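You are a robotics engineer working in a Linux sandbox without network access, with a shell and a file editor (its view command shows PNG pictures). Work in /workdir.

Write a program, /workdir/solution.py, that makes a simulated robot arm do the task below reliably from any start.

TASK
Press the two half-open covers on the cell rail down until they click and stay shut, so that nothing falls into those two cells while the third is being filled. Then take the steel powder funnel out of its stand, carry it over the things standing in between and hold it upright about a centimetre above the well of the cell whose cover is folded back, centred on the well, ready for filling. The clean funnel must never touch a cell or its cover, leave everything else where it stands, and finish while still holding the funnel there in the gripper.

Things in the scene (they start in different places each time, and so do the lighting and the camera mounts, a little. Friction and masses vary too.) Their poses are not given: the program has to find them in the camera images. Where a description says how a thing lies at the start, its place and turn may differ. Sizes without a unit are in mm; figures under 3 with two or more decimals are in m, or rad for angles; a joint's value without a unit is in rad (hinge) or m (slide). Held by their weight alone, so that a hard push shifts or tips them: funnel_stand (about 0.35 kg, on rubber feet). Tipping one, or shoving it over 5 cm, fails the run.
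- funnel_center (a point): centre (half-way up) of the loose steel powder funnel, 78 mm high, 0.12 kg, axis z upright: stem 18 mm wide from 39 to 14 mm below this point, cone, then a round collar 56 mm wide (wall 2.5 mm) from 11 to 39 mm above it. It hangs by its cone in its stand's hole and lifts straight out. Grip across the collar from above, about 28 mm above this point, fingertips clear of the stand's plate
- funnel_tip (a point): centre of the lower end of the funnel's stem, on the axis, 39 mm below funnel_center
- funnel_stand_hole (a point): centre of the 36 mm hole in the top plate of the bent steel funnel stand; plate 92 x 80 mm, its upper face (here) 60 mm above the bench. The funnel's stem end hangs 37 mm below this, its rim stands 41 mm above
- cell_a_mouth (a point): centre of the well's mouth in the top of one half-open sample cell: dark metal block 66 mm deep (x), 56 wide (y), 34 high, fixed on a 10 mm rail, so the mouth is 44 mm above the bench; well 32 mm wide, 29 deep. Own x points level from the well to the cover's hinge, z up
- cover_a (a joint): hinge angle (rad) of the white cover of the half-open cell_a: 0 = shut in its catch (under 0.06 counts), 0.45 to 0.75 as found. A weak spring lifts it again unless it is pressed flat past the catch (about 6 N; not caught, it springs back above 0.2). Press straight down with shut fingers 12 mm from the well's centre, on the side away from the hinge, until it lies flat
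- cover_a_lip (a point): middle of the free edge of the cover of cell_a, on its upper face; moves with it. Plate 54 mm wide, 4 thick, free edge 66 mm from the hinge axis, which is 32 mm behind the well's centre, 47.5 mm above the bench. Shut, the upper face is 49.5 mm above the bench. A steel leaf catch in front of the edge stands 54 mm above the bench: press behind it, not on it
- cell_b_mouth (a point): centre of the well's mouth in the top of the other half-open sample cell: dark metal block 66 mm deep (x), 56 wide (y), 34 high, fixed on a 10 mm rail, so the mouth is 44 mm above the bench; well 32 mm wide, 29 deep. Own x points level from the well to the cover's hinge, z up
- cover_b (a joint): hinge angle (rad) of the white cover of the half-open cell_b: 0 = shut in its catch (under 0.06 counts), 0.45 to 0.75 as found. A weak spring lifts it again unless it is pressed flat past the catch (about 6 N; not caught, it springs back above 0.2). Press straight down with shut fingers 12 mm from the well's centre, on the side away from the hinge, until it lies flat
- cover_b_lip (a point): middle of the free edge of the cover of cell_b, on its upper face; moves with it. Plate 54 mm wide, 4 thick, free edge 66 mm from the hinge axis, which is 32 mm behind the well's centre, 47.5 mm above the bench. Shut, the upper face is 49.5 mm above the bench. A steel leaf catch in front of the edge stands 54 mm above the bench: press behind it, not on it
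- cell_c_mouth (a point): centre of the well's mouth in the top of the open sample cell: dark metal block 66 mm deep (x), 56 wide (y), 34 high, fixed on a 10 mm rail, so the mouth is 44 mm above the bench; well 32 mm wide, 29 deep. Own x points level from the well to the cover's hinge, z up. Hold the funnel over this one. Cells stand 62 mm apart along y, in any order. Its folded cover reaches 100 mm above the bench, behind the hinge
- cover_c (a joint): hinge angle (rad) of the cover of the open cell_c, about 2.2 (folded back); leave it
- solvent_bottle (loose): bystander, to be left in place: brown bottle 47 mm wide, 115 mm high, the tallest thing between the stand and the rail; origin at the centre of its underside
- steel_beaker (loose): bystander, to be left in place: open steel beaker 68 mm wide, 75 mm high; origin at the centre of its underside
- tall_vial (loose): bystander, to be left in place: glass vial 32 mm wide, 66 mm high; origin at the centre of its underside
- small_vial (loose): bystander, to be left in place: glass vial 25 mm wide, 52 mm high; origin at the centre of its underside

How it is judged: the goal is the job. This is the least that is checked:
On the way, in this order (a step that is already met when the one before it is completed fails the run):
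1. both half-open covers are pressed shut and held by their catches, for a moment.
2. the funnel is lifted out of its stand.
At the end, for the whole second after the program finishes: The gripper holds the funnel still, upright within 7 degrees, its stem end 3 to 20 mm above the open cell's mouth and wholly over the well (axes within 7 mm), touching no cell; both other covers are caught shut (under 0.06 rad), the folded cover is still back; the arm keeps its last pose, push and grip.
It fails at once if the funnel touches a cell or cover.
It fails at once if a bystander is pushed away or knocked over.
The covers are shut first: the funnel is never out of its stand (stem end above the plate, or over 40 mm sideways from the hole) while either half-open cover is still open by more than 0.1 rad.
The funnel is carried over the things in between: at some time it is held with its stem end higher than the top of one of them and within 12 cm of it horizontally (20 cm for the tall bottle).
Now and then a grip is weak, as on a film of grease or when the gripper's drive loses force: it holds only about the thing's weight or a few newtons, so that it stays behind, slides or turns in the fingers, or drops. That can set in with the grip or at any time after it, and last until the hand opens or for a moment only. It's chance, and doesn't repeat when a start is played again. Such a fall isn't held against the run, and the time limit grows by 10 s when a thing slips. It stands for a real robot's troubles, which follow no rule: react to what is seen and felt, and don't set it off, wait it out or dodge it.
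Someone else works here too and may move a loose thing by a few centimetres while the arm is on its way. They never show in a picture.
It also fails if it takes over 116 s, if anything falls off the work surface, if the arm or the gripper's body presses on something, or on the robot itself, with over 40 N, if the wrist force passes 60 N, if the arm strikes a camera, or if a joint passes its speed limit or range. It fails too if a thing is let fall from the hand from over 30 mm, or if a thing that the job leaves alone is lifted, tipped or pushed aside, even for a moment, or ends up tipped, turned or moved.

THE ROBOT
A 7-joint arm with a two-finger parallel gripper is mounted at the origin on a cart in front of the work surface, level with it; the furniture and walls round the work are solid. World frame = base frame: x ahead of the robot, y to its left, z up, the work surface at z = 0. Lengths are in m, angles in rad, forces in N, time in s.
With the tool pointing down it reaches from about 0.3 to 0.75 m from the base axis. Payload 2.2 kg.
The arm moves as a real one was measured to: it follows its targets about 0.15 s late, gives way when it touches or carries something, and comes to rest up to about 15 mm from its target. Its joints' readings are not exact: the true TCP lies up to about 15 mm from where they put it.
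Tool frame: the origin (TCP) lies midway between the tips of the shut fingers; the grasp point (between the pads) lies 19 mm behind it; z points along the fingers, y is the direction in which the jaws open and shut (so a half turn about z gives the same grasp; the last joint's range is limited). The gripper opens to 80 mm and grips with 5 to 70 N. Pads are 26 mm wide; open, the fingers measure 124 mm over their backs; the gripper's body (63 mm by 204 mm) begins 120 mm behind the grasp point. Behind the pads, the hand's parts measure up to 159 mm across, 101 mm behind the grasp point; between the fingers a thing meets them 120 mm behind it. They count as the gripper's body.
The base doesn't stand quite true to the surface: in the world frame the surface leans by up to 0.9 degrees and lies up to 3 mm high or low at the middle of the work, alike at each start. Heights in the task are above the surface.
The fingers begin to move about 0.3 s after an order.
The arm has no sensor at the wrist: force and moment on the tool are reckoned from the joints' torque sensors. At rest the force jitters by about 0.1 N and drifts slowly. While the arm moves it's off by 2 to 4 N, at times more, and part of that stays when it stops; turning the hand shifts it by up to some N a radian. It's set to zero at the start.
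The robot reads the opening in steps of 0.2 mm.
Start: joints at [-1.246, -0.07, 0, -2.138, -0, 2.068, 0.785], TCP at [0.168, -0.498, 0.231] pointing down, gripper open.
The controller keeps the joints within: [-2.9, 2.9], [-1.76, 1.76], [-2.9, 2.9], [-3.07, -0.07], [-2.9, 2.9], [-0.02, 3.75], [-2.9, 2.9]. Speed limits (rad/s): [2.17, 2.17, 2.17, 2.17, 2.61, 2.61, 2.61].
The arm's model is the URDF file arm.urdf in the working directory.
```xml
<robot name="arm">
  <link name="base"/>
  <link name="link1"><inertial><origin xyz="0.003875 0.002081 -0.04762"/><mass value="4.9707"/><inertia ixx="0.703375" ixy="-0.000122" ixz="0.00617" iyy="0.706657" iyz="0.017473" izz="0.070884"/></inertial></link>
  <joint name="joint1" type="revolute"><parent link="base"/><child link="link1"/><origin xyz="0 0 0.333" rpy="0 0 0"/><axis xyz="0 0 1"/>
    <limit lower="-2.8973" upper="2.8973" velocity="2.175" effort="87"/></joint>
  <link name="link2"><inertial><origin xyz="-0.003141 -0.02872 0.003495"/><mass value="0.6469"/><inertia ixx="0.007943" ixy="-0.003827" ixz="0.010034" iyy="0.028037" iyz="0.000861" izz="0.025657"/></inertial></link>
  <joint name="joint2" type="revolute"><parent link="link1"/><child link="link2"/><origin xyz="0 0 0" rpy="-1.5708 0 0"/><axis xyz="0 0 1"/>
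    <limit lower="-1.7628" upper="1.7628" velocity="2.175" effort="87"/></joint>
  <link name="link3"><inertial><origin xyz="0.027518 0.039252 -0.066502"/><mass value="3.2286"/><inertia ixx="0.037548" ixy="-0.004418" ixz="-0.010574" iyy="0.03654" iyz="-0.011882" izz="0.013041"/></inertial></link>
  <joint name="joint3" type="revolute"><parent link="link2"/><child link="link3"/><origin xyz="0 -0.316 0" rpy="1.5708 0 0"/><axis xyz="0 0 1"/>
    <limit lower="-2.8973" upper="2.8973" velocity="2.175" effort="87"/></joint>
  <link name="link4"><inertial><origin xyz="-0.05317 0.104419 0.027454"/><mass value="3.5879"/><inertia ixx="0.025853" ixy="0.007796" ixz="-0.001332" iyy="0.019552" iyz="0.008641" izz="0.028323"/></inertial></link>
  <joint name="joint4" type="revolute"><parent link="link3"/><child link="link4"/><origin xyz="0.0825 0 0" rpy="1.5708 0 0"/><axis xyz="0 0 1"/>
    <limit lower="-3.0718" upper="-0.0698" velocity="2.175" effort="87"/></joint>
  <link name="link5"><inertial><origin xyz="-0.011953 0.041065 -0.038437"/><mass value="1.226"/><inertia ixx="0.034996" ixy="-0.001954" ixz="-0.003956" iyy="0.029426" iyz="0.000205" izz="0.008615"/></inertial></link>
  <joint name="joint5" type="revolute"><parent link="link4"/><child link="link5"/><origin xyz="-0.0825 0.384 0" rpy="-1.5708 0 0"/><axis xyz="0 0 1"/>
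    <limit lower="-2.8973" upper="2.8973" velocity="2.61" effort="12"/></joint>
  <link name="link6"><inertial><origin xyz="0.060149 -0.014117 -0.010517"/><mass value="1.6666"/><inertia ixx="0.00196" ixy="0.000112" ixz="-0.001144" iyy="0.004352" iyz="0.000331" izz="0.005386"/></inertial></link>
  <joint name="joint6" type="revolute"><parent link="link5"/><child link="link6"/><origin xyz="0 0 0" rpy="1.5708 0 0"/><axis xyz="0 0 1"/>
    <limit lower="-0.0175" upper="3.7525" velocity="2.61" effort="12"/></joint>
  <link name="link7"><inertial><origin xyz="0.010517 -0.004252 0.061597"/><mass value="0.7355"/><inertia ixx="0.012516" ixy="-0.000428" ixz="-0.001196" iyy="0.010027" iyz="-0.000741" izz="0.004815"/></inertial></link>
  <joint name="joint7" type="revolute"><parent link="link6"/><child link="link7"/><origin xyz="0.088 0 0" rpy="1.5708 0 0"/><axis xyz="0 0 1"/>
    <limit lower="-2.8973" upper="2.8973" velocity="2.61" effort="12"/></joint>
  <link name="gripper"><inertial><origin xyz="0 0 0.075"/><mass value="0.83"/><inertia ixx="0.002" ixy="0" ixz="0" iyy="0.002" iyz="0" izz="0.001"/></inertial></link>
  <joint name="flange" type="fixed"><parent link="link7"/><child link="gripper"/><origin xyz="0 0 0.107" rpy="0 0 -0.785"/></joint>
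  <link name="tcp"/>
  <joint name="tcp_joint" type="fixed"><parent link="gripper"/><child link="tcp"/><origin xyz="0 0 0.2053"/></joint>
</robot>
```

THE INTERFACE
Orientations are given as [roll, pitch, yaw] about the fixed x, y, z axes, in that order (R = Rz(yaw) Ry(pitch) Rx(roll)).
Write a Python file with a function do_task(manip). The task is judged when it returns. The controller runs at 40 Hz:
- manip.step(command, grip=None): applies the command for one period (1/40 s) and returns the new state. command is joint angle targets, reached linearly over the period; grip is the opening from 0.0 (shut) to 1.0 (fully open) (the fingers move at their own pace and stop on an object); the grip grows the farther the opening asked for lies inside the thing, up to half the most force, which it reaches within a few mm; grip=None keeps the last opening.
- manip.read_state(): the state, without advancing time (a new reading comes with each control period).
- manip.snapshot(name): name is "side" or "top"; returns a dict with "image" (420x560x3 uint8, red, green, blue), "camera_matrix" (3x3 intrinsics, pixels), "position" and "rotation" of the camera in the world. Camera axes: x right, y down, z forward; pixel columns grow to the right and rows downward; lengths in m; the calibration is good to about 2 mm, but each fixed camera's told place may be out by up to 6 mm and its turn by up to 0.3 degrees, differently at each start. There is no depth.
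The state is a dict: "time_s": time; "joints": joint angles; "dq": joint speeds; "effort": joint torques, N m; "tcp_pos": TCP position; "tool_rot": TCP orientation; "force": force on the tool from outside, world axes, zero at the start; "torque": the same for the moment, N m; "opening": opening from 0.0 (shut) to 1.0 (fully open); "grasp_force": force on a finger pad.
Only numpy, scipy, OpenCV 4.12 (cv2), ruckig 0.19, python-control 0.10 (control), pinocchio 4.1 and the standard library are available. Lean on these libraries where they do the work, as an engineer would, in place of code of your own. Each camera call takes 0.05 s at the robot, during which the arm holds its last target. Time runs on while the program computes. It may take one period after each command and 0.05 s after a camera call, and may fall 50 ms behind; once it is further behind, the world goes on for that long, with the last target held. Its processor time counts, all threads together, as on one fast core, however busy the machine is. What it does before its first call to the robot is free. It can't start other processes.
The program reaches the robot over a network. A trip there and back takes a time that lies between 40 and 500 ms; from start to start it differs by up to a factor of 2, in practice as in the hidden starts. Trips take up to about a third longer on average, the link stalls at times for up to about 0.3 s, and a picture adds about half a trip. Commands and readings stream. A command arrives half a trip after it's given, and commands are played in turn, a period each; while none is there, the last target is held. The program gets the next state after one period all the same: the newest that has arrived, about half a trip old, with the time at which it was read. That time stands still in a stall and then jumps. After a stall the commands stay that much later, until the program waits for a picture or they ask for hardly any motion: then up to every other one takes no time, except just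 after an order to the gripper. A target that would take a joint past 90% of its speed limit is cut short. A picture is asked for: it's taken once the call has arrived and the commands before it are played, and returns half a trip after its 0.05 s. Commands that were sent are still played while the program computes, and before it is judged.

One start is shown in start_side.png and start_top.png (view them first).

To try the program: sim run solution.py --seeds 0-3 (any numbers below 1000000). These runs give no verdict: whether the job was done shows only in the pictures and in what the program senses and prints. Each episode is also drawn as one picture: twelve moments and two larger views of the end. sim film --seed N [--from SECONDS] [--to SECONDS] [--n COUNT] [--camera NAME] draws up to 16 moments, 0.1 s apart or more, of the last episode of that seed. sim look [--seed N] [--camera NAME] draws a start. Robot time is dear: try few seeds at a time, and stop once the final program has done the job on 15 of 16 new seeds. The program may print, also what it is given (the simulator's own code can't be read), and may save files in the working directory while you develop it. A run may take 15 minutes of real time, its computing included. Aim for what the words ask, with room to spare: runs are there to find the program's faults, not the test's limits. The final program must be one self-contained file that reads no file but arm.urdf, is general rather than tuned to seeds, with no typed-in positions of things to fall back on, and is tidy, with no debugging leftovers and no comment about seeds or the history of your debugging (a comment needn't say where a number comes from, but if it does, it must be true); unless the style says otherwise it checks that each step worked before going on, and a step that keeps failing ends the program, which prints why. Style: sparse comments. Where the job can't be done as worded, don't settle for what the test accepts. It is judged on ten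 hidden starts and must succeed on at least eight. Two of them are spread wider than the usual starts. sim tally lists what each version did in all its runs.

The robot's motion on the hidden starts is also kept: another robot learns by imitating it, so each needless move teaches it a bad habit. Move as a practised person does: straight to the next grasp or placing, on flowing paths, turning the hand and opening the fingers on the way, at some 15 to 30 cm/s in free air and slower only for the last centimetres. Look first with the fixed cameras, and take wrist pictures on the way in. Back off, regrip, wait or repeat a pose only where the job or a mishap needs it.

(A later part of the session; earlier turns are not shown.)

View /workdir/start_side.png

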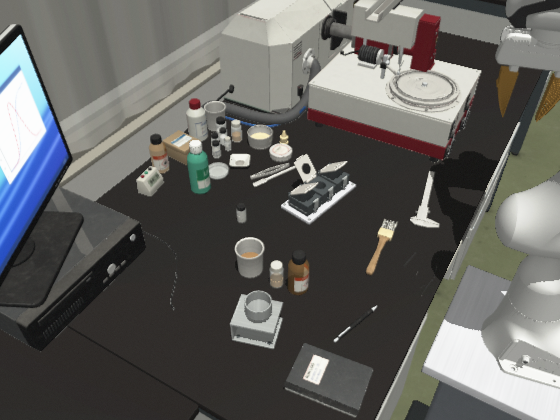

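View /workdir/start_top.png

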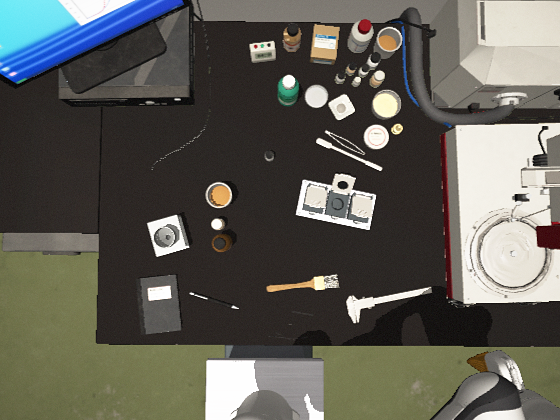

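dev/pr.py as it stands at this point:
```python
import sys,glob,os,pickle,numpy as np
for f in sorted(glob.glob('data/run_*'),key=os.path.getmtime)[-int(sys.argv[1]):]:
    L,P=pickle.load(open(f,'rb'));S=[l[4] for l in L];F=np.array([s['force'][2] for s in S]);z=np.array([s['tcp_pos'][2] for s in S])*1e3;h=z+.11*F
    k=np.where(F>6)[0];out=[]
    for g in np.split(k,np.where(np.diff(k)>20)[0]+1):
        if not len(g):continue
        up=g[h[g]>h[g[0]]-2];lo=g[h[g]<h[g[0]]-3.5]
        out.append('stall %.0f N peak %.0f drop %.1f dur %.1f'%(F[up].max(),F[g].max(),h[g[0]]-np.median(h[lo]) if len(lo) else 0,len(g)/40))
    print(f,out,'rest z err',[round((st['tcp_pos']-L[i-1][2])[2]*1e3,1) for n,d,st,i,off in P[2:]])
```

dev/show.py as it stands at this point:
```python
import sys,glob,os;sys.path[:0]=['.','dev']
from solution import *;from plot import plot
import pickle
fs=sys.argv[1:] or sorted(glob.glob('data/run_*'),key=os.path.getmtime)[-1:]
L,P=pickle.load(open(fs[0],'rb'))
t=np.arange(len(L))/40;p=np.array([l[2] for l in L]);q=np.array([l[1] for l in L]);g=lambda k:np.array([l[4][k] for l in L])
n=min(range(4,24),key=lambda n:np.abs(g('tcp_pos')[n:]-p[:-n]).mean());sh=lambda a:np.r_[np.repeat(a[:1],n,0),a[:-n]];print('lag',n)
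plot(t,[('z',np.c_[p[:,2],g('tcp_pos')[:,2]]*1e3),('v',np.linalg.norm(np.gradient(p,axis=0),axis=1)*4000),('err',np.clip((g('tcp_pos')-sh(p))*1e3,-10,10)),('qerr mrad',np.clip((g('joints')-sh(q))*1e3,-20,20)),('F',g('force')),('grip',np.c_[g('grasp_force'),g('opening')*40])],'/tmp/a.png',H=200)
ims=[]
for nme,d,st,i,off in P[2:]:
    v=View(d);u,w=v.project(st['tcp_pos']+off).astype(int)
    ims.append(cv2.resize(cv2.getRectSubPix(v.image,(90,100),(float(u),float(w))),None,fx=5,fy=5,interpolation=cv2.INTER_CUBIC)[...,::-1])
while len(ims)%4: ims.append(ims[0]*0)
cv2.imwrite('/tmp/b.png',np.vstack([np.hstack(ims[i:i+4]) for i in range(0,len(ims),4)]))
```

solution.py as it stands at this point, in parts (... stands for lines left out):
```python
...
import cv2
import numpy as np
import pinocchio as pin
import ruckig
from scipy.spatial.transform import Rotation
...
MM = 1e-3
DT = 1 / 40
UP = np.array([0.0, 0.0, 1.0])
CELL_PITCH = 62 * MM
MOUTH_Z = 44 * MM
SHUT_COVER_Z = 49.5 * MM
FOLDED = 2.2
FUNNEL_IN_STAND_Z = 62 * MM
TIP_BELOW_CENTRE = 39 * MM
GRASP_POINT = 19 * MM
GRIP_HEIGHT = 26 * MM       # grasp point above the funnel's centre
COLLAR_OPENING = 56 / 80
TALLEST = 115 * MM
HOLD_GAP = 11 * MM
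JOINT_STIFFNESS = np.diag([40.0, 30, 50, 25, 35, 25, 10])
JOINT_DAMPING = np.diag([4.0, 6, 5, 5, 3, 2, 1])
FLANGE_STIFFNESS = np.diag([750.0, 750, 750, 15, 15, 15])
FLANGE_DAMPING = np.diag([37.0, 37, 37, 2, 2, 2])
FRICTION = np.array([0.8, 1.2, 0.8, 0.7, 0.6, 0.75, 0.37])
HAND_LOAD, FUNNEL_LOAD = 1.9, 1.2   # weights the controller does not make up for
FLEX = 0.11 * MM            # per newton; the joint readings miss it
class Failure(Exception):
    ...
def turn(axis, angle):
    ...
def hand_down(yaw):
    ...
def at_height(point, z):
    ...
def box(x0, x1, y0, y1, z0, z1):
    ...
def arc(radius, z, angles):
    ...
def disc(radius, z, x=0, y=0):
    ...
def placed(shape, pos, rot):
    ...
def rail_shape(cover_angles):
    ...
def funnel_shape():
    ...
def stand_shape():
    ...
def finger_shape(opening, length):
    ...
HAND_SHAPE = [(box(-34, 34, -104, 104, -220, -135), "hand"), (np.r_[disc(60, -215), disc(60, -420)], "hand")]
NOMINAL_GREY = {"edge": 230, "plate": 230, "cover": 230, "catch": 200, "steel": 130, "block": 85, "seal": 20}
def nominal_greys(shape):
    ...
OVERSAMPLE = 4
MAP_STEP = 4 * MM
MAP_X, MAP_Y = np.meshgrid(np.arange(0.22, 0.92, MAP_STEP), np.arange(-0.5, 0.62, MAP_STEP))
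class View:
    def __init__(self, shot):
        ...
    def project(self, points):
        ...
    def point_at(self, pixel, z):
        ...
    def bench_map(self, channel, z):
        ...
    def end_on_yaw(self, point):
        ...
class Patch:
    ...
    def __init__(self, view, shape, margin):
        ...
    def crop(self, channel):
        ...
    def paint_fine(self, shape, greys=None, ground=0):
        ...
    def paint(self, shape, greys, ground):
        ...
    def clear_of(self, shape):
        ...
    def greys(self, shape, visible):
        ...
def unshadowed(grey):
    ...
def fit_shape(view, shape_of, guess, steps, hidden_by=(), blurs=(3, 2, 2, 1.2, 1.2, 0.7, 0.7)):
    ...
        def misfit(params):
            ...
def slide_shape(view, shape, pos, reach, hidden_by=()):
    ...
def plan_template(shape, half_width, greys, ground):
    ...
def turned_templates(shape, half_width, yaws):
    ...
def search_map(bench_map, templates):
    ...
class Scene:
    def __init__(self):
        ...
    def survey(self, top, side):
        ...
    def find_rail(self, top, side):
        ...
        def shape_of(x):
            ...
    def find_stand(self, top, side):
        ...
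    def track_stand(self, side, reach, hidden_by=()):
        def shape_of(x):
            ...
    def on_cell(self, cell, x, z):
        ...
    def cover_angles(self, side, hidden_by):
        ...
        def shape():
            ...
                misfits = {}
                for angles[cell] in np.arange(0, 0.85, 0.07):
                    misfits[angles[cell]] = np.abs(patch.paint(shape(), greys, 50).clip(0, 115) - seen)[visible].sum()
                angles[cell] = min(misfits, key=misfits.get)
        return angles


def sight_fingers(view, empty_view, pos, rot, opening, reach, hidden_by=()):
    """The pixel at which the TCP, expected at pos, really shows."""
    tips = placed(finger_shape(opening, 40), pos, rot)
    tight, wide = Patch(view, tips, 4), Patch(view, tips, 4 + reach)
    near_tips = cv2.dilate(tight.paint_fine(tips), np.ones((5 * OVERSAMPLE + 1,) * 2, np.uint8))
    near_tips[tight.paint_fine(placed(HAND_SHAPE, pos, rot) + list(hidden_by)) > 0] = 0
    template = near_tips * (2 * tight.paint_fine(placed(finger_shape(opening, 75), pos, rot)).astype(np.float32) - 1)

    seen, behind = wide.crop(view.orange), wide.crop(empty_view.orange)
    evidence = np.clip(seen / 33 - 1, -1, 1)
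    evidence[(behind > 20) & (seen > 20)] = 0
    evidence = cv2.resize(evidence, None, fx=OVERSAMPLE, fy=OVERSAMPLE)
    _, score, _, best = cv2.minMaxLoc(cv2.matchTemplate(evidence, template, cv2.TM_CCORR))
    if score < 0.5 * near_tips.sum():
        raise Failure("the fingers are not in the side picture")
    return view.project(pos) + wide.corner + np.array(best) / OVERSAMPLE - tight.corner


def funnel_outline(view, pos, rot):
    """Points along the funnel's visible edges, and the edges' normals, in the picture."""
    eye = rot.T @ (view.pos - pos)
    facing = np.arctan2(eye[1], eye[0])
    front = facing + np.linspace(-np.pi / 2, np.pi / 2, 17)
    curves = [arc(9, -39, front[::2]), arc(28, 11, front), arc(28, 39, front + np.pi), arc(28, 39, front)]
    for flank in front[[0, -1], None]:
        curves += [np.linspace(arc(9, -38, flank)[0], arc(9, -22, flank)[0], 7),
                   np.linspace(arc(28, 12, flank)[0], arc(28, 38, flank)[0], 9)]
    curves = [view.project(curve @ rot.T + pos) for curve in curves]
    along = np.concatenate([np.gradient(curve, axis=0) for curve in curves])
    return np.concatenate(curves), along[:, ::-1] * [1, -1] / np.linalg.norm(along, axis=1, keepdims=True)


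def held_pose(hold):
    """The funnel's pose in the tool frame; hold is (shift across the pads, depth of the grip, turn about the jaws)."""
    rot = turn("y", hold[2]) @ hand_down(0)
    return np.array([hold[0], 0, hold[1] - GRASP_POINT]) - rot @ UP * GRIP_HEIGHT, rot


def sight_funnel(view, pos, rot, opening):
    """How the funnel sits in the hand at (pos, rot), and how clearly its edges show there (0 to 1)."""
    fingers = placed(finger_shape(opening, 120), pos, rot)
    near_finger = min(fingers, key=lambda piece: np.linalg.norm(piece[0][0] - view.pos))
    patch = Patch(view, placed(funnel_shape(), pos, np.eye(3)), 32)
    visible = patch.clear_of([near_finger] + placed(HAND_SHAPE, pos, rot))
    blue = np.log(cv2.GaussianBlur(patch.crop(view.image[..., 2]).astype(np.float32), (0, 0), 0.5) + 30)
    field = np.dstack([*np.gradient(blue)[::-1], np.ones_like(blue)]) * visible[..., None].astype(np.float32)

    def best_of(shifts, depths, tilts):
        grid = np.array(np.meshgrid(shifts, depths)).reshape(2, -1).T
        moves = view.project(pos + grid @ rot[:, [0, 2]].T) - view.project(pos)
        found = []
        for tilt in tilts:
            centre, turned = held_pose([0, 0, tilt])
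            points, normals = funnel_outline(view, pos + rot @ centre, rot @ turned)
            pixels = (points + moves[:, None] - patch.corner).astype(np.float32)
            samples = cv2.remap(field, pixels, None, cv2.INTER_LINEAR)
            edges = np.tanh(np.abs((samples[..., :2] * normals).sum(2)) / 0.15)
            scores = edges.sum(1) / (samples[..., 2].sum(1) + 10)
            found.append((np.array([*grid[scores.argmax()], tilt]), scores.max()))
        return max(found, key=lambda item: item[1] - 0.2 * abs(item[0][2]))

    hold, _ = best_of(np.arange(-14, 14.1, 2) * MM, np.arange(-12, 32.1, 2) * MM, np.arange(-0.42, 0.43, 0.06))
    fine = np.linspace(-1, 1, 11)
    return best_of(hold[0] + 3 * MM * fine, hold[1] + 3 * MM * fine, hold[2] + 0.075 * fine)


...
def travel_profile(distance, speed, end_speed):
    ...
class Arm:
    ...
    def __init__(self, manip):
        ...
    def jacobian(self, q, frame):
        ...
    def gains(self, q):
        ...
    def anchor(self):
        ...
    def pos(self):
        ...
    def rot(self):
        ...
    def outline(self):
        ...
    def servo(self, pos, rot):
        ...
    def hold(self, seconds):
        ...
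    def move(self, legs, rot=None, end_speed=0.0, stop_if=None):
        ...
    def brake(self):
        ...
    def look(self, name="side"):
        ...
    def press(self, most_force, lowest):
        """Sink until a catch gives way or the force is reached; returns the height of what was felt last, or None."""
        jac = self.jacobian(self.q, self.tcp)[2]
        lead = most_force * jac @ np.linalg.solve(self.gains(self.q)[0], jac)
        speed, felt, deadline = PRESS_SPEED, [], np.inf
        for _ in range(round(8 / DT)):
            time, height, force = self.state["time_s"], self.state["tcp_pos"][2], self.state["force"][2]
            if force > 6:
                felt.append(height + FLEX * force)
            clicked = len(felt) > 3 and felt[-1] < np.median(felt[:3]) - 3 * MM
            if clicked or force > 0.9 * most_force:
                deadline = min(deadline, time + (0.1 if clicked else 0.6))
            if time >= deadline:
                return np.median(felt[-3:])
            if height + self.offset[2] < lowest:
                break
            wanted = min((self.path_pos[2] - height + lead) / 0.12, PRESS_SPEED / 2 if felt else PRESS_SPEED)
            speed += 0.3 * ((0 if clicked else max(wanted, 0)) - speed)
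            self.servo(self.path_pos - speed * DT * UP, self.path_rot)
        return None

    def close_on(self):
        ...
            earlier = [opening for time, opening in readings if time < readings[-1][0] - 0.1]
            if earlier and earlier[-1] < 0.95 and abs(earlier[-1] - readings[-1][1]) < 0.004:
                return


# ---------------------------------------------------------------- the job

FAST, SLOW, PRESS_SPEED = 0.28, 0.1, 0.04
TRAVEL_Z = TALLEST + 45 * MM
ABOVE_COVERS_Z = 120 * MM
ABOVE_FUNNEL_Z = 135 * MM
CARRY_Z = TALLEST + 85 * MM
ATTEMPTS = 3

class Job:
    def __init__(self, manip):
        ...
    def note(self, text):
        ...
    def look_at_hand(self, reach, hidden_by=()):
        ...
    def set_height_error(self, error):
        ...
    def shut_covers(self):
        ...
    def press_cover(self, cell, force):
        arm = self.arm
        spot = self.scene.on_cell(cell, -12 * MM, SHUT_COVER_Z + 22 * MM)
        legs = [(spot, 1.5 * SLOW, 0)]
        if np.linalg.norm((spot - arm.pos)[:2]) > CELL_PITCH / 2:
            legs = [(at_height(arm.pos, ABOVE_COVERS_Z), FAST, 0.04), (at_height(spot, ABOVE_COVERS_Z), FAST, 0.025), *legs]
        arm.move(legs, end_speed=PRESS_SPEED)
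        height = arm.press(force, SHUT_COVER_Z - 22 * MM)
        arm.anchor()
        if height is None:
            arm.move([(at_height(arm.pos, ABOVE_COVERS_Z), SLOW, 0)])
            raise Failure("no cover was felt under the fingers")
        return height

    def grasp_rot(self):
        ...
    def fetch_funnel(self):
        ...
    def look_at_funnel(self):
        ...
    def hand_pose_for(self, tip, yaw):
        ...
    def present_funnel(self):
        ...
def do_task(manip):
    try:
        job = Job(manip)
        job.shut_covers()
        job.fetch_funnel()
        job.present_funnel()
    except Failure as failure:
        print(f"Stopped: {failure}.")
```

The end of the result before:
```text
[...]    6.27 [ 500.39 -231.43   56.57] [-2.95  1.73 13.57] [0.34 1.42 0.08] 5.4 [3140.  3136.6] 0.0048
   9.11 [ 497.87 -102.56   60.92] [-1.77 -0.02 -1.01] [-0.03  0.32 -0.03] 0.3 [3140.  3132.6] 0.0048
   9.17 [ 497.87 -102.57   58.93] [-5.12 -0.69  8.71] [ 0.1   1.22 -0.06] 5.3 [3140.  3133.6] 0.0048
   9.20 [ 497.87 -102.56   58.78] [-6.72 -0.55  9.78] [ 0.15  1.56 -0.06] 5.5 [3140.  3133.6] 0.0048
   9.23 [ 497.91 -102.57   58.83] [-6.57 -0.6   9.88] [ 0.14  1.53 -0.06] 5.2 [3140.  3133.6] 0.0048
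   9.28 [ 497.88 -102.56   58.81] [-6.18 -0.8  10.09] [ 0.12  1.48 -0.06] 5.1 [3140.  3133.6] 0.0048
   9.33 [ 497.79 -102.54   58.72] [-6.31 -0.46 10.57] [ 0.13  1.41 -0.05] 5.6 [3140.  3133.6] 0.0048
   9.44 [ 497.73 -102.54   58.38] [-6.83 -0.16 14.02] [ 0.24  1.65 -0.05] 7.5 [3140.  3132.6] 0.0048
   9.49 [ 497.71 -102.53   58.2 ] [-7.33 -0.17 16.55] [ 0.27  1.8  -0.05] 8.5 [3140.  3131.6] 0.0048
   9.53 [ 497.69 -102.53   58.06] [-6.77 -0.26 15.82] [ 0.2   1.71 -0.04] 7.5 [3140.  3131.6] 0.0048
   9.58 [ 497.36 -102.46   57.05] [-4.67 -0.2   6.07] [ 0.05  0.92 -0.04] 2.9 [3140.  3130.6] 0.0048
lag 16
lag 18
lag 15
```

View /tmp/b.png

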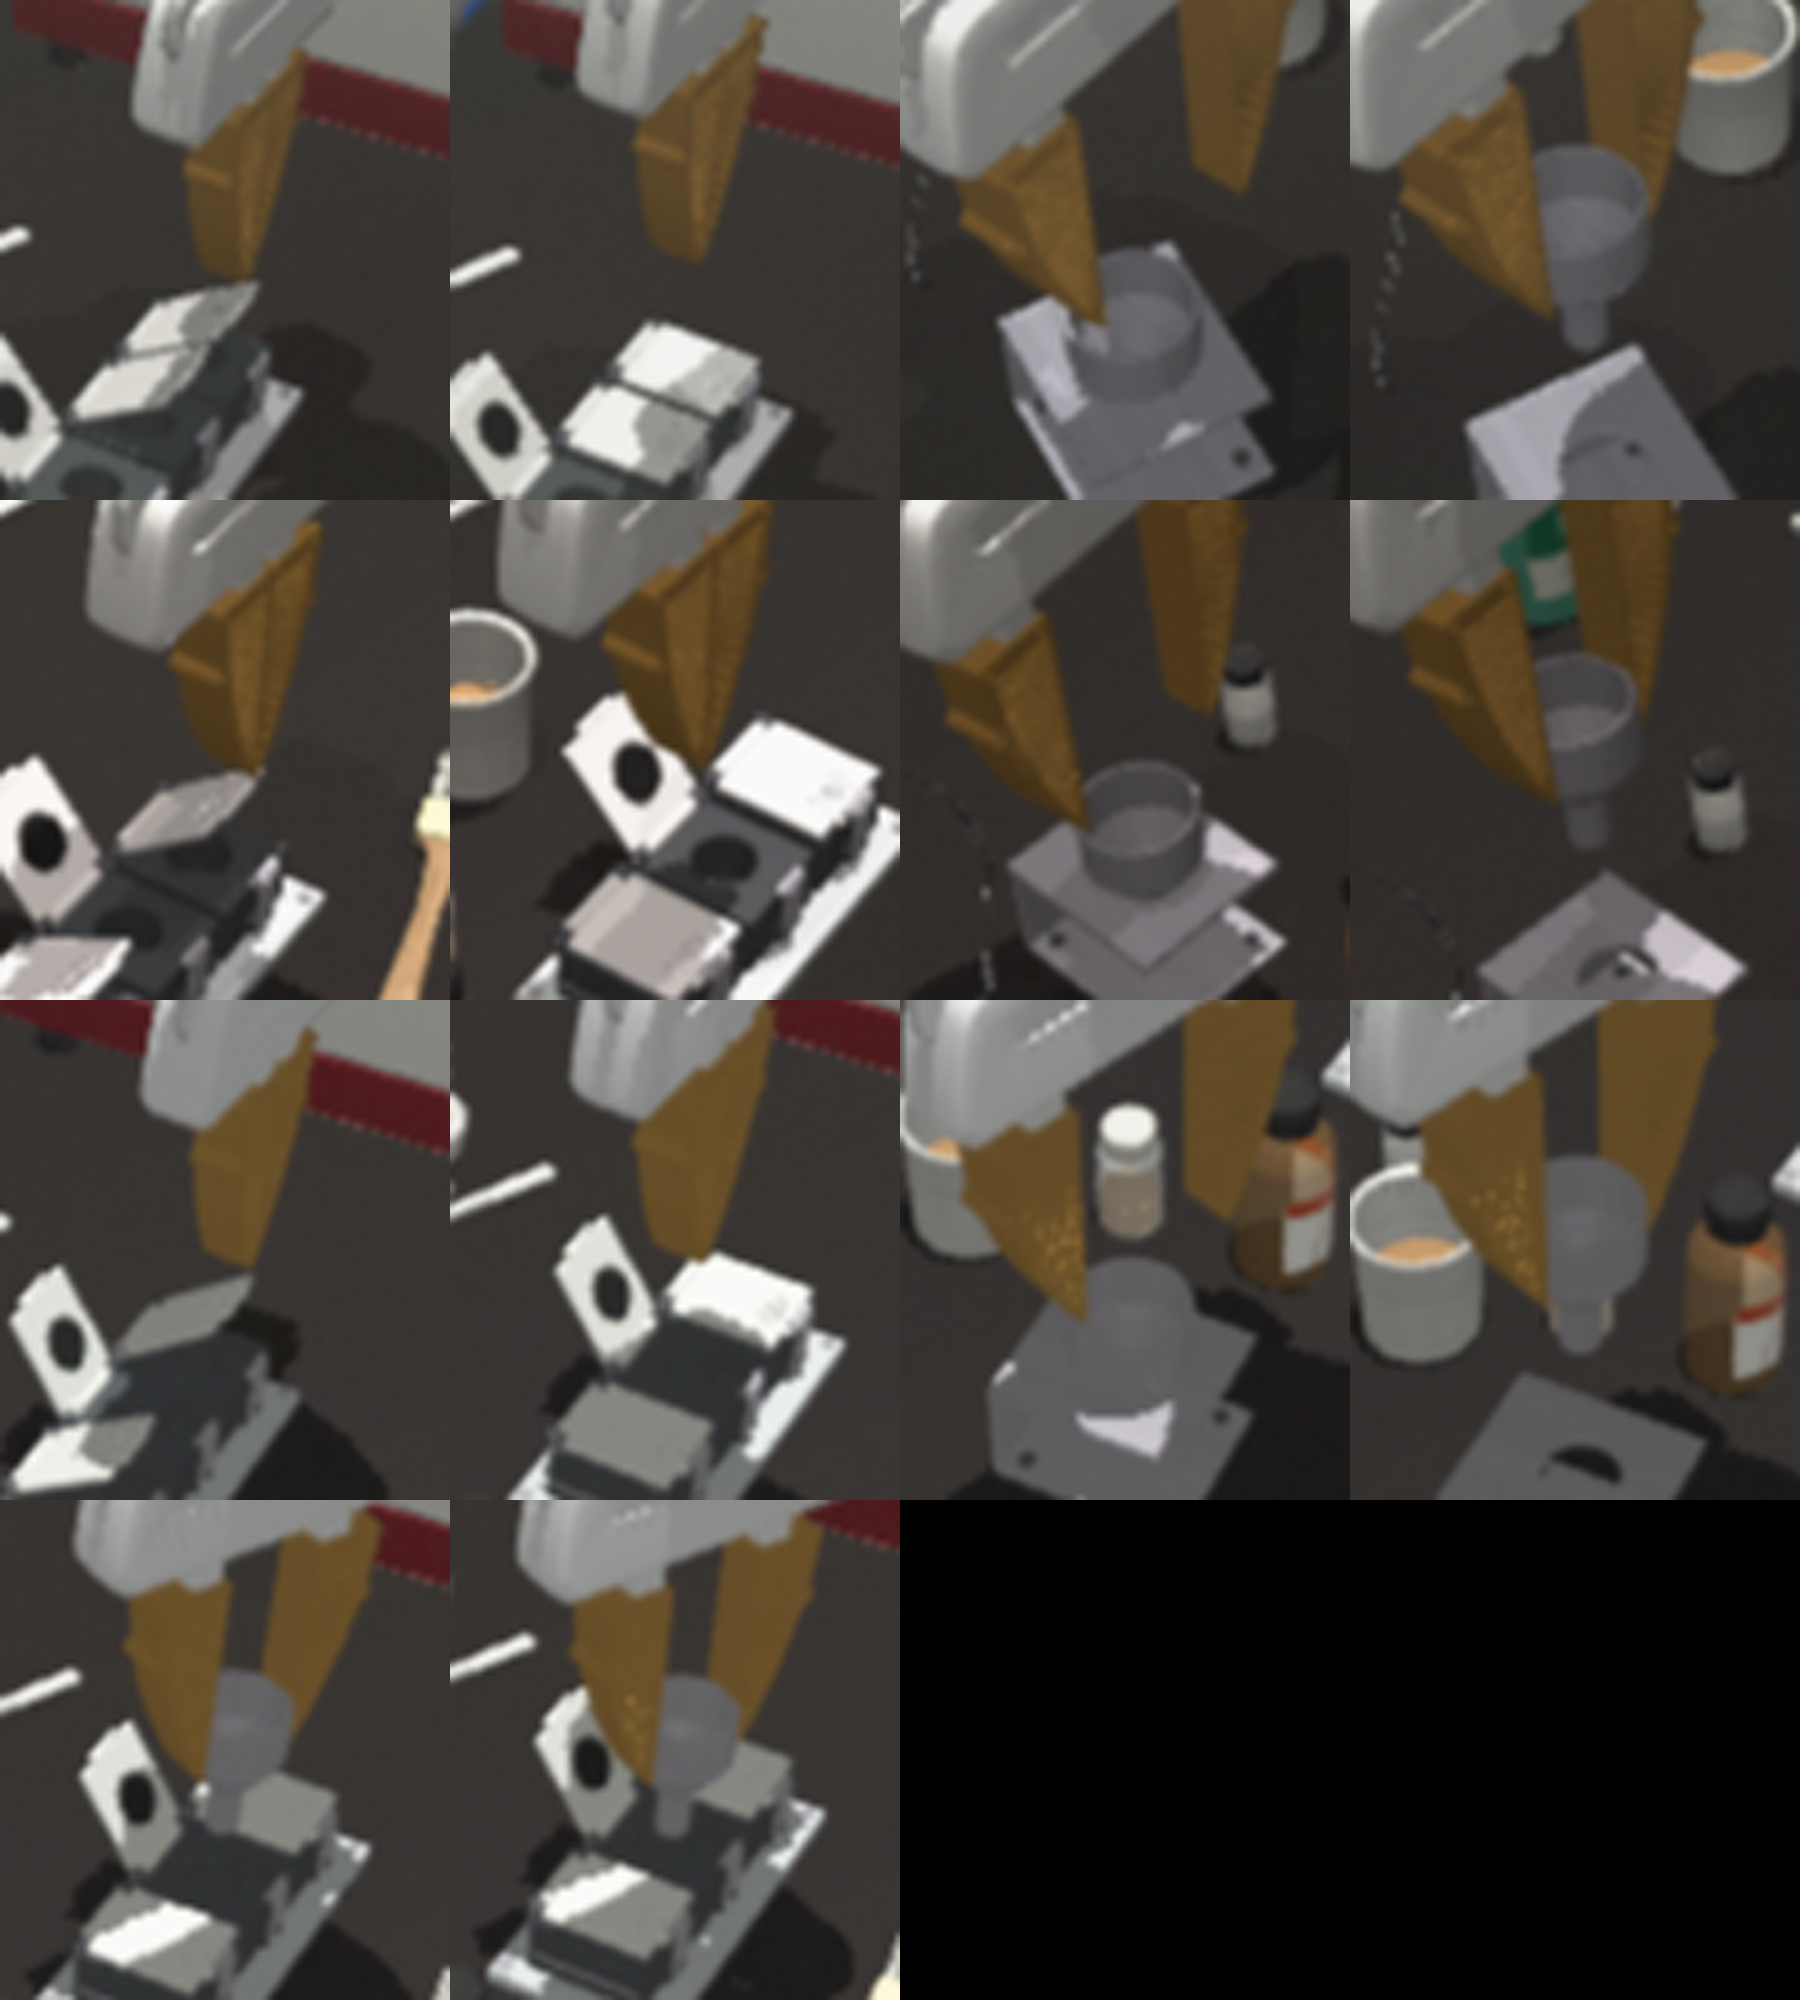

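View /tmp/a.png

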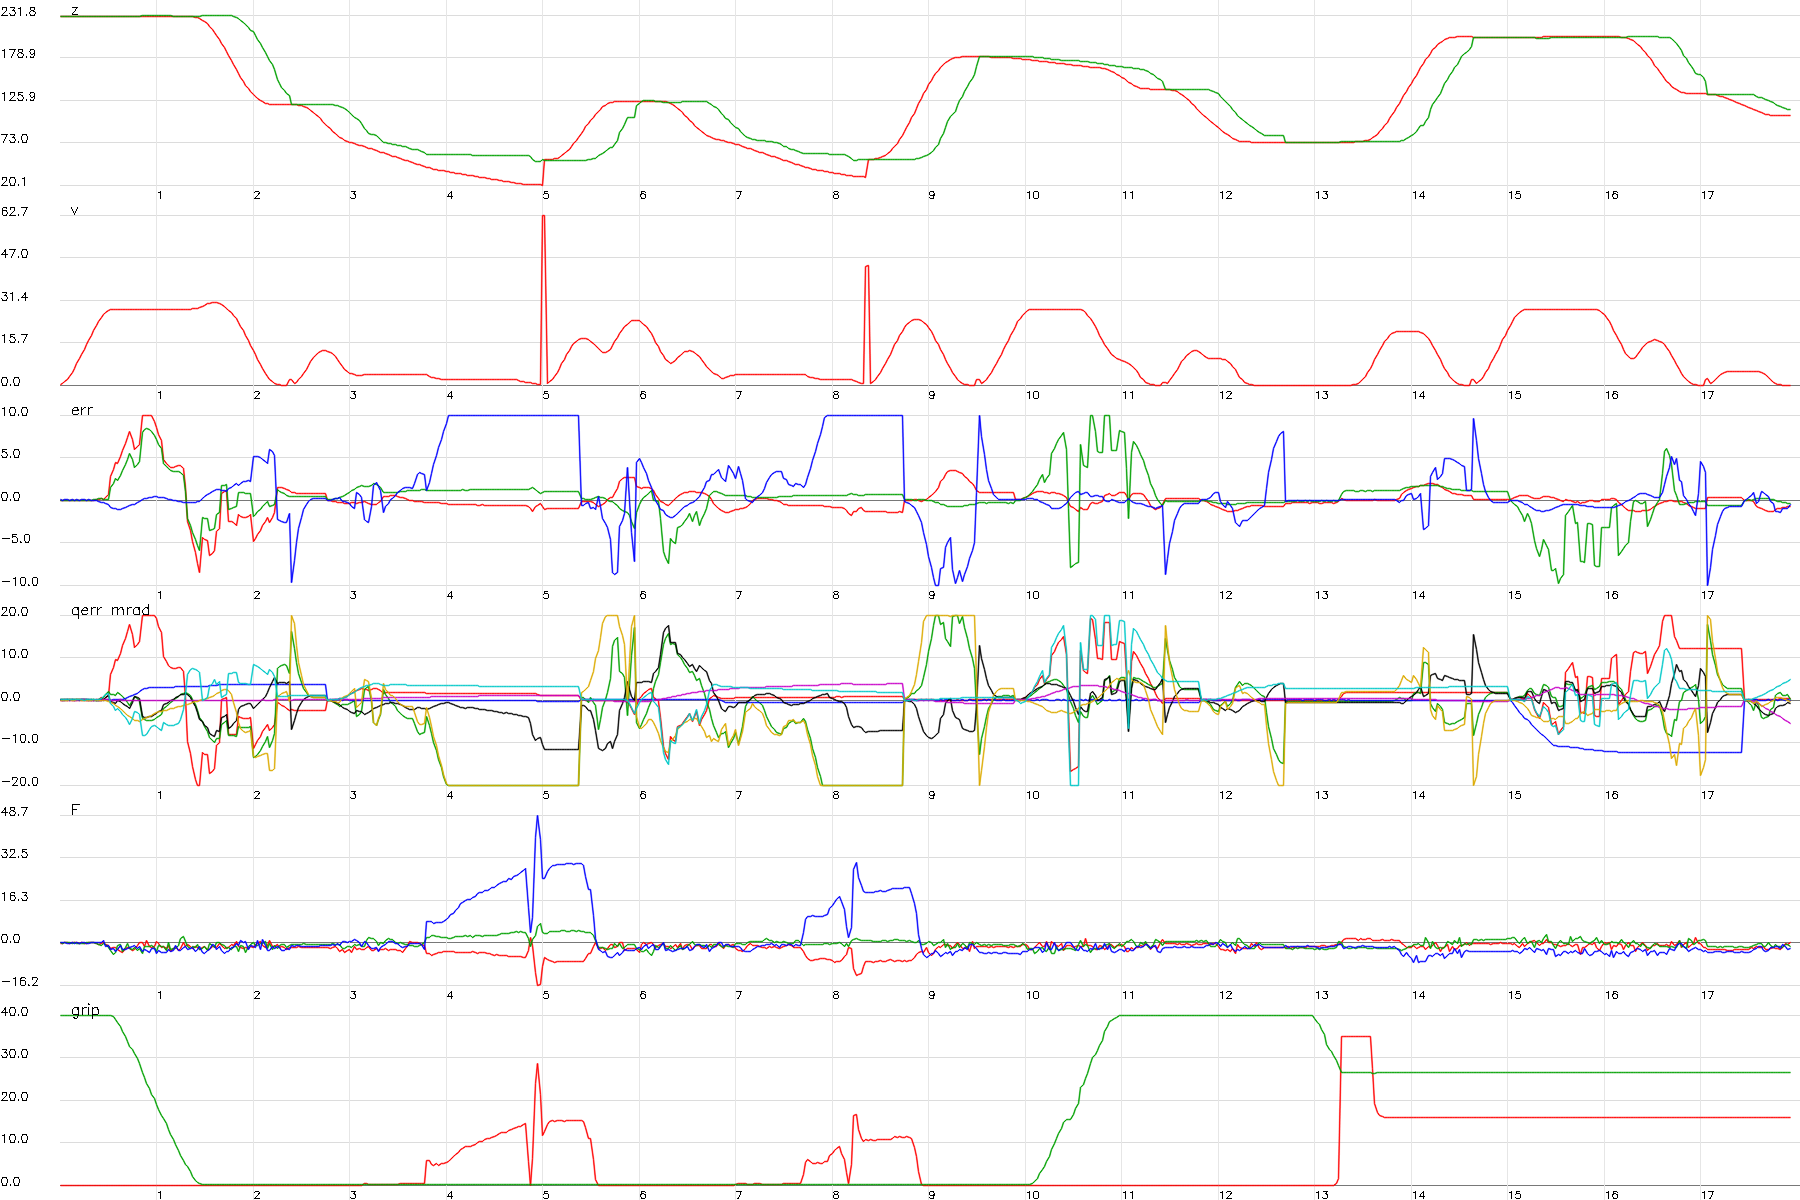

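```bash
cd /workdir; cat > dev/var.py <<'E'
import sys
s=open('solution.py').read().replace("        job.fetch_funnel()\n        job.present_funnel()\n","")
for a,b in zip(sys.argv[1::2],sys.argv[2::2]):
    assert a in s,a; s=s.replace(a,b)
open('dev/try.py','w').write(s+open('dev/wrap.py').read())
E
python3 dev/var.py "0.28, 0.1, 0.04" "0.28, 0.1, 0.018" "PRESS_SPEED / 2 if" "PRESS_SPEED if"; sim run dev/try.py --seeds 2 | grep -E "peaks|pressed"; python3 dev/pr.py 1
python3 dev/var.py "cell, -12 * MM" "cell, -16 * MM" ; sim run dev/try.py --seeds 2| grep -E "peaks|pressed"; python3 dev/pr.py 1
python3 dev/var.py "0.28, 0.1, 0.04" "0.28, 0.1, 0.08" "PRESS_SPEED / 2 if" "PRESS_SPEED / 4 if" "32 + 3" "32 + 2"; sim run dev/try.py --seeds 2| grep -E "peaks|pressed"; python3 dev/pr.py 1
```

```text
  peaks (forces smoothed over 0.04 s; joint_speed as a share of its limit): {'wrist_N': 41.92, 'joint_speed': 0.28}
      7.1 s  pressed cover 0 at 53.5, hand offset [ 1.4 19.6 -4. ] mm
     12.0 s  pressed cover 1 at 53.6, hand offset [ 1.4 19.6 -4.1] mm
data/run_0549_14689.pkl ['stall 20 N peak 37 drop 5.5 dur 1.8', 'stall 29 N peak 52 drop 5.6 dur 2.0'] rest z err [np.float64(0.3), np.float64(-0.4)]
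  peaks (forces smoothed over 0.04 s; joint_speed as a share of its limit): {'wrist_N': 34.82, 'joint_speed': 0.28}
      6.3 s  pressed cover 0 at 53.4, hand offset [ 1.4 19.7 -3.9] mm
      9.5 s  pressed cover 1 at 53.2, hand offset [ 1.3 19.9 -3.8] mm
data/run_0549_14720.pkl ['stall 26 N peak 43 drop 6.0 dur 1.5', 'stall 20 N peak 36 drop 6.3 dur 1.3'] rest z err [np.float64(0.3), np.float64(-0.3)]
  peaks (forces smoothed over 0.04 s; joint_speed as a share of its limit): {'wrist_N': 27.49, 'joint_speed': 0.28}
      5.3 s  pressed cover 0 at 53.5, hand offset [ 1.4 19.7 -4. ] mm
      7.8 s  pressed cover 1 at 53.1, hand offset [ 1.3 19.9 -3.8] mm
data/run_0549_14747.pkl ['stall 20 N peak 29 drop 5.1 dur 0.7', 'stall 16 N peak 26 drop 5.9 dur 0.6'] rest z err [np.float64(0.3), np.float64(-0.4)]
```

```bash
cd /workdir; python3 - <<'E'
s=open('solution.py').read()
def rep(a,b):
    global s
    assert s.count(a)==1,a
    s=s.replace(a,b)
def between(a,b,new):
    global s
    i=s.index(a);j=s.index(b,i);s=s[:i]+new+s[j:]
between("def sight_fingers","def funnel_outline",'''def near_finger(view, pos, rot, opening):
    return [min(placed(finger_shape(opening, 120), pos, rot), key=lambda piece: np.linalg.norm(piece[0][0] - view.pos))]


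def sight_fingers(view, empty_view, pos, rot, opening, reach, between=()):
    """The pixel at which the TCP, expected at pos, really shows; between is a shape held in the fingers."""
    tips = placed(finger_shape(opening, 45), pos, rot)
    tight, wide = Patch(view, tips, 4), Patch(view, tips, 4 + reach)

    def around(shape):
        return cv2.dilate(tight.paint_fine(shape), np.ones((4 * OVERSAMPLE + 1,) * 2, np.uint8)) > 0

    telling = around(tips) & ~around(placed(HAND_SHAPE, pos, rot))
    if between:
        telling &= ~around(between) | around(near_finger(view, pos, rot, opening))
    template = telling * (2 * tight.paint_fine(placed(finger_shape(opening, 75), pos, rot)).astype(np.float32) - 1)

    seen, behind = wide.crop(view.orange), wide.crop(empty_view.orange)
    finger_level = np.maximum(cv2.dilate(cv2.medianBlur(seen, 3), np.ones((3, 3), np.uint8)), 42)
    evidence = np.clip(2.4 * seen / finger_level - 1.3, -1, 1)
    evidence[(behind > 20) & (seen > 20)] = 0
    evidence = cv2.resize(evidence, None, fx=OVERSAMPLE, fy=OVERSAMPLE)
    _, score, _, best = cv2.minMaxLoc(cv2.matchTemplate(evidence, template, cv2.TM_CCORR))
    global DBG; DBG=score/telling.sum()
    if score < 0.3 * telling.sum():
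        raise Failure("the fingers are not in the side picture")
    return view.project(pos) + wide.corner + np.array(best) / OVERSAMPLE - tight.corner


''')
between("    fingers = placed(finger_shape(opening, 120), pos, rot)\n    near_finger =","    def best_of",'''    patch = Patch(view, placed(funnel_shape(), pos, np.eye(3)), 32)
    field = edge_field(patch, near_finger(view, pos, rot, opening) + placed(HAND_SHAPE, pos, rot))

''')
between("            pixels = (points + moves","            found.append((np.array([*grid",'''            scores = edge_scores(field, points + moves[:, None] - patch.corner, normals)
''')
rep("def held_pose(hold):",'''def edge_field(patch, hidden_by):
    """Per pixel: the gradient as a share of the steepest one nearby, and whether the pixel can be seen."""
    blue = cv2.GaussianBlur(patch.crop(patch.view.image[..., 2]).astype(np.float32), (0, 0), 0.6)
    down, right = np.gradient(blue)
    steepest = cv2.dilate(np.hypot(right, down), np.ones((3, 3), np.uint8)) + 4
    return np.dstack([right / steepest, down / steepest, np.ones_like(blue)]) * patch.clear_of(hidden_by)[..., None]


def edge_scores(field, outlines, normals):
    samples = cv2.remap(field, outlines.astype(np.float32), None, cv2.INTER_LINEAR)
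    across, along = np.abs((samples[..., :2] * normals).sum(2)), np.abs((samples[..., 1::-1] * [1, -1] * normals).sum(2))
    return (across - 0.5 * along).sum(1) / (samples[..., 2].sum(1) + 10)


def held_pose(hold):''')
open('solution.py','w').write(s)
E
cat > dev/fun.py <<'E'
import sys,glob,os,time;sys.path[:0]=['.','dev']
from solution import *;import solution
import pickle
np.set_printoptions(precision=1,suppress=True,linewidth=200)
ims=[]
for f in sorted(glob.glob('data/run_*'),key=os.path.getmtime)[-int(sys.argv[1]):]:
    L,P=pickle.load(open(f,'rb'));e=View(P[1][1])
    if not any(.6<p[2]['opening']<.75 for p in P):continue
    print(f)
    for n,d,st,i,off in P[2:]:
        if n!='side':continue
        v=View(d);R=Rotation.from_euler('xyz',st['tool_rot']).as_matrix();op=st['opening'];held=.6<op<.75;pos=st['tcp_pos']+off
        c,t=held_pose(np.zeros(3));t0=time.time()
        px=sight_fingers(v,e,pos,R,op,16,placed(funnel_shape(),pos+R@c,R@t) if held else ());pos=v.point_at(px,st['tcp_pos'][2]-.0047)
        msg=''
        if held:
            h,sc=sight_funnel(v,pos,R,op);c,t=held_pose(h);msg='%s %.2f'%(h*1e3,sc)
            lo=px.astype(int)-[28,32];im=cv2.resize(np.clip(v.image[lo[1]:lo[1]+60,lo[0]:lo[0]+56,::-1]*1.4,0,255).astype('u1'),None,fx=6,fy=6,interpolation=cv2.INTER_CUBIC)
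            for p in funnel_outline(v,pos+R@c,R@t)[0]: cv2.circle(im,tuple(((p-lo+.5)*6).astype(int)),1,(0,255,0),-1)
            for p,_ in placed(finger_shape(op,45),pos,R): cv2.polylines(im,[cv2.convexHull(((v.project(p)-lo+.5)*6).astype('i4'))],True,(255,255,0))
            ims.append(im)
        print('  op %.2f z %.0f'%(op,pos[2]*1e3),(pos-st['tcp_pos'])[:2]*1e3,'%.2f'%getattr(solution,'DBG',0),msg,'%.3fs'%(time.time()-t0))
while len(ims)%6: ims.append(ims[0]*0)
cv2.imwrite('/tmp/b.png',np.vstack([np.hstack(ims[i:i+6]) for i in range(0,len(ims),6)]))
E
python3 dev/fun.py 20
```

View /tmp/b.png

```text
data/run_1881_14336.pkl
  op 0.00 z 112 [-5.1  3.3] 0.86  0.003s
  op 0.00 z 180 [-5.7  4.3] 0.88  0.002s
  op 1.00 z 138 [-10.6   1.1] 0.85  0.004s
  op 0.67 z 203 [-10.    2.5] 0.88 [  2.6   2.6 -15. ] 0.55 0.057s
  op 0.67 z 128 [-6.7  2.8] 0.86 [ 2.8  2.2 15. ] 0.33 0.055s
  op 0.67 z 104 [-7.1  2.4] 0.85 [  3.2   3.8 -15. ] 0.36 0.057s
  op 0.67 z 107 [-6.3  1.9] 0.84 [2.6 4.  0. ] 0.34 0.061s
  op 0.67 z 110 [-7.2  2.4] 0.85 [4.  3.4 0. ] 0.34 0.061s
data/run_1909_14354.pkl
  op 0.00 z 112 [-7.7 18.5] 0.91  0.001s
  op 0.00 z 173 [-9.3 17.8] 0.90  0.001s
  op 0.00 z 173 [-7.3 21.1] 0.91  0.001s
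  op 1.00 z 132 [-14.6  10.9] 0.88  0.004s
  op 0.66 z 197 [-14.5  12.3] 0.90 [  1.2  -1.4 -15. ] 0.58 0.060s
  op 0.66 z 119 [-8.7 18.1] 0.86 [ 1.4 -1.2  0. ] 0.45 0.056s
  op 0.66 z 96 [-8.7 18.1] 0.86 [  1.2  -2.  -15. ] 0.48 0.056s
  op 0.66 z 97 [-8.7 18.1] 0.86 [ 1.2 -1.4  0. ] 0.47 0.056s
data/run_9580_14581.pkl
  op 0.00 z 115 [-4.9  3.4] 0.85  0.001s
  op 0.00 z 176 [-6.7  3.2] 0.85  0.003s
  op 1.00 z 136 [-8.5  5.4] 0.83  0.004s
  op 0.66 z 201 [-7.2  6.2] 0.84 [0.  2.6 0. ] 0.51 0.056s
data/run_2095_14583.pkl
  op 0.00 z 115 [-4.2 12.6] 0.84  0.002s
  op 0.00 z 175 [-5.2 13.1] 0.84  0.001s
  op 1.00 z 135 [-10.    3.5] 0.85  0.004s
  op 0.67 z 200 [-10.6   5.2] 0.86 [-1.2 -0.6  0. ] 0.52 0.052s
data/run_0549_14585.pkl
  op 0.00 z 116 [ 1.3 19.8] 0.87  0.001s
  op 0.00 z 174 [ 0.3 20.3] 0.88  0.001s
  op 1.00 z 133 [-2.7 11.4] 0.83  0.003s
  op 0.67 z 200 [-2.6 12.2] 0.83 [-3.2  0.8  0. ] 0.45 0.051s
  op 0.67 z 127 [ 0. 17.] 0.83 [-2.6  1.4 15. ] 0.41 0.052s
  op 0.67 z 102 [-0.4 17.9] 0.83 [-2.6  1.4 15. ] 0.45 0.052s
data/run_2067_14590.pkl
  op 0.00 z 115 [-0.7 -1.3] 0.87  0.001s
  op 0.00 z 175 [-2.1  0.1] 0.88  0.001s
  op 1.00 z 135 [-4.7 -0.7] 0.78  0.003s
  op 0.66 z 200 [-5.4  1.3] 0.86 [ -0.8   1.8 -30. ] 0.43 0.053s
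  op 0.66 z 128 [-2.1  0.1] 0.86 [ -2.   0. -15.] 0.41 0.053s
  op 0.66 z 102 [-2.1  0.1] 0.85 [ -2.    0.8 -15. ] 0.49 0.054s
```

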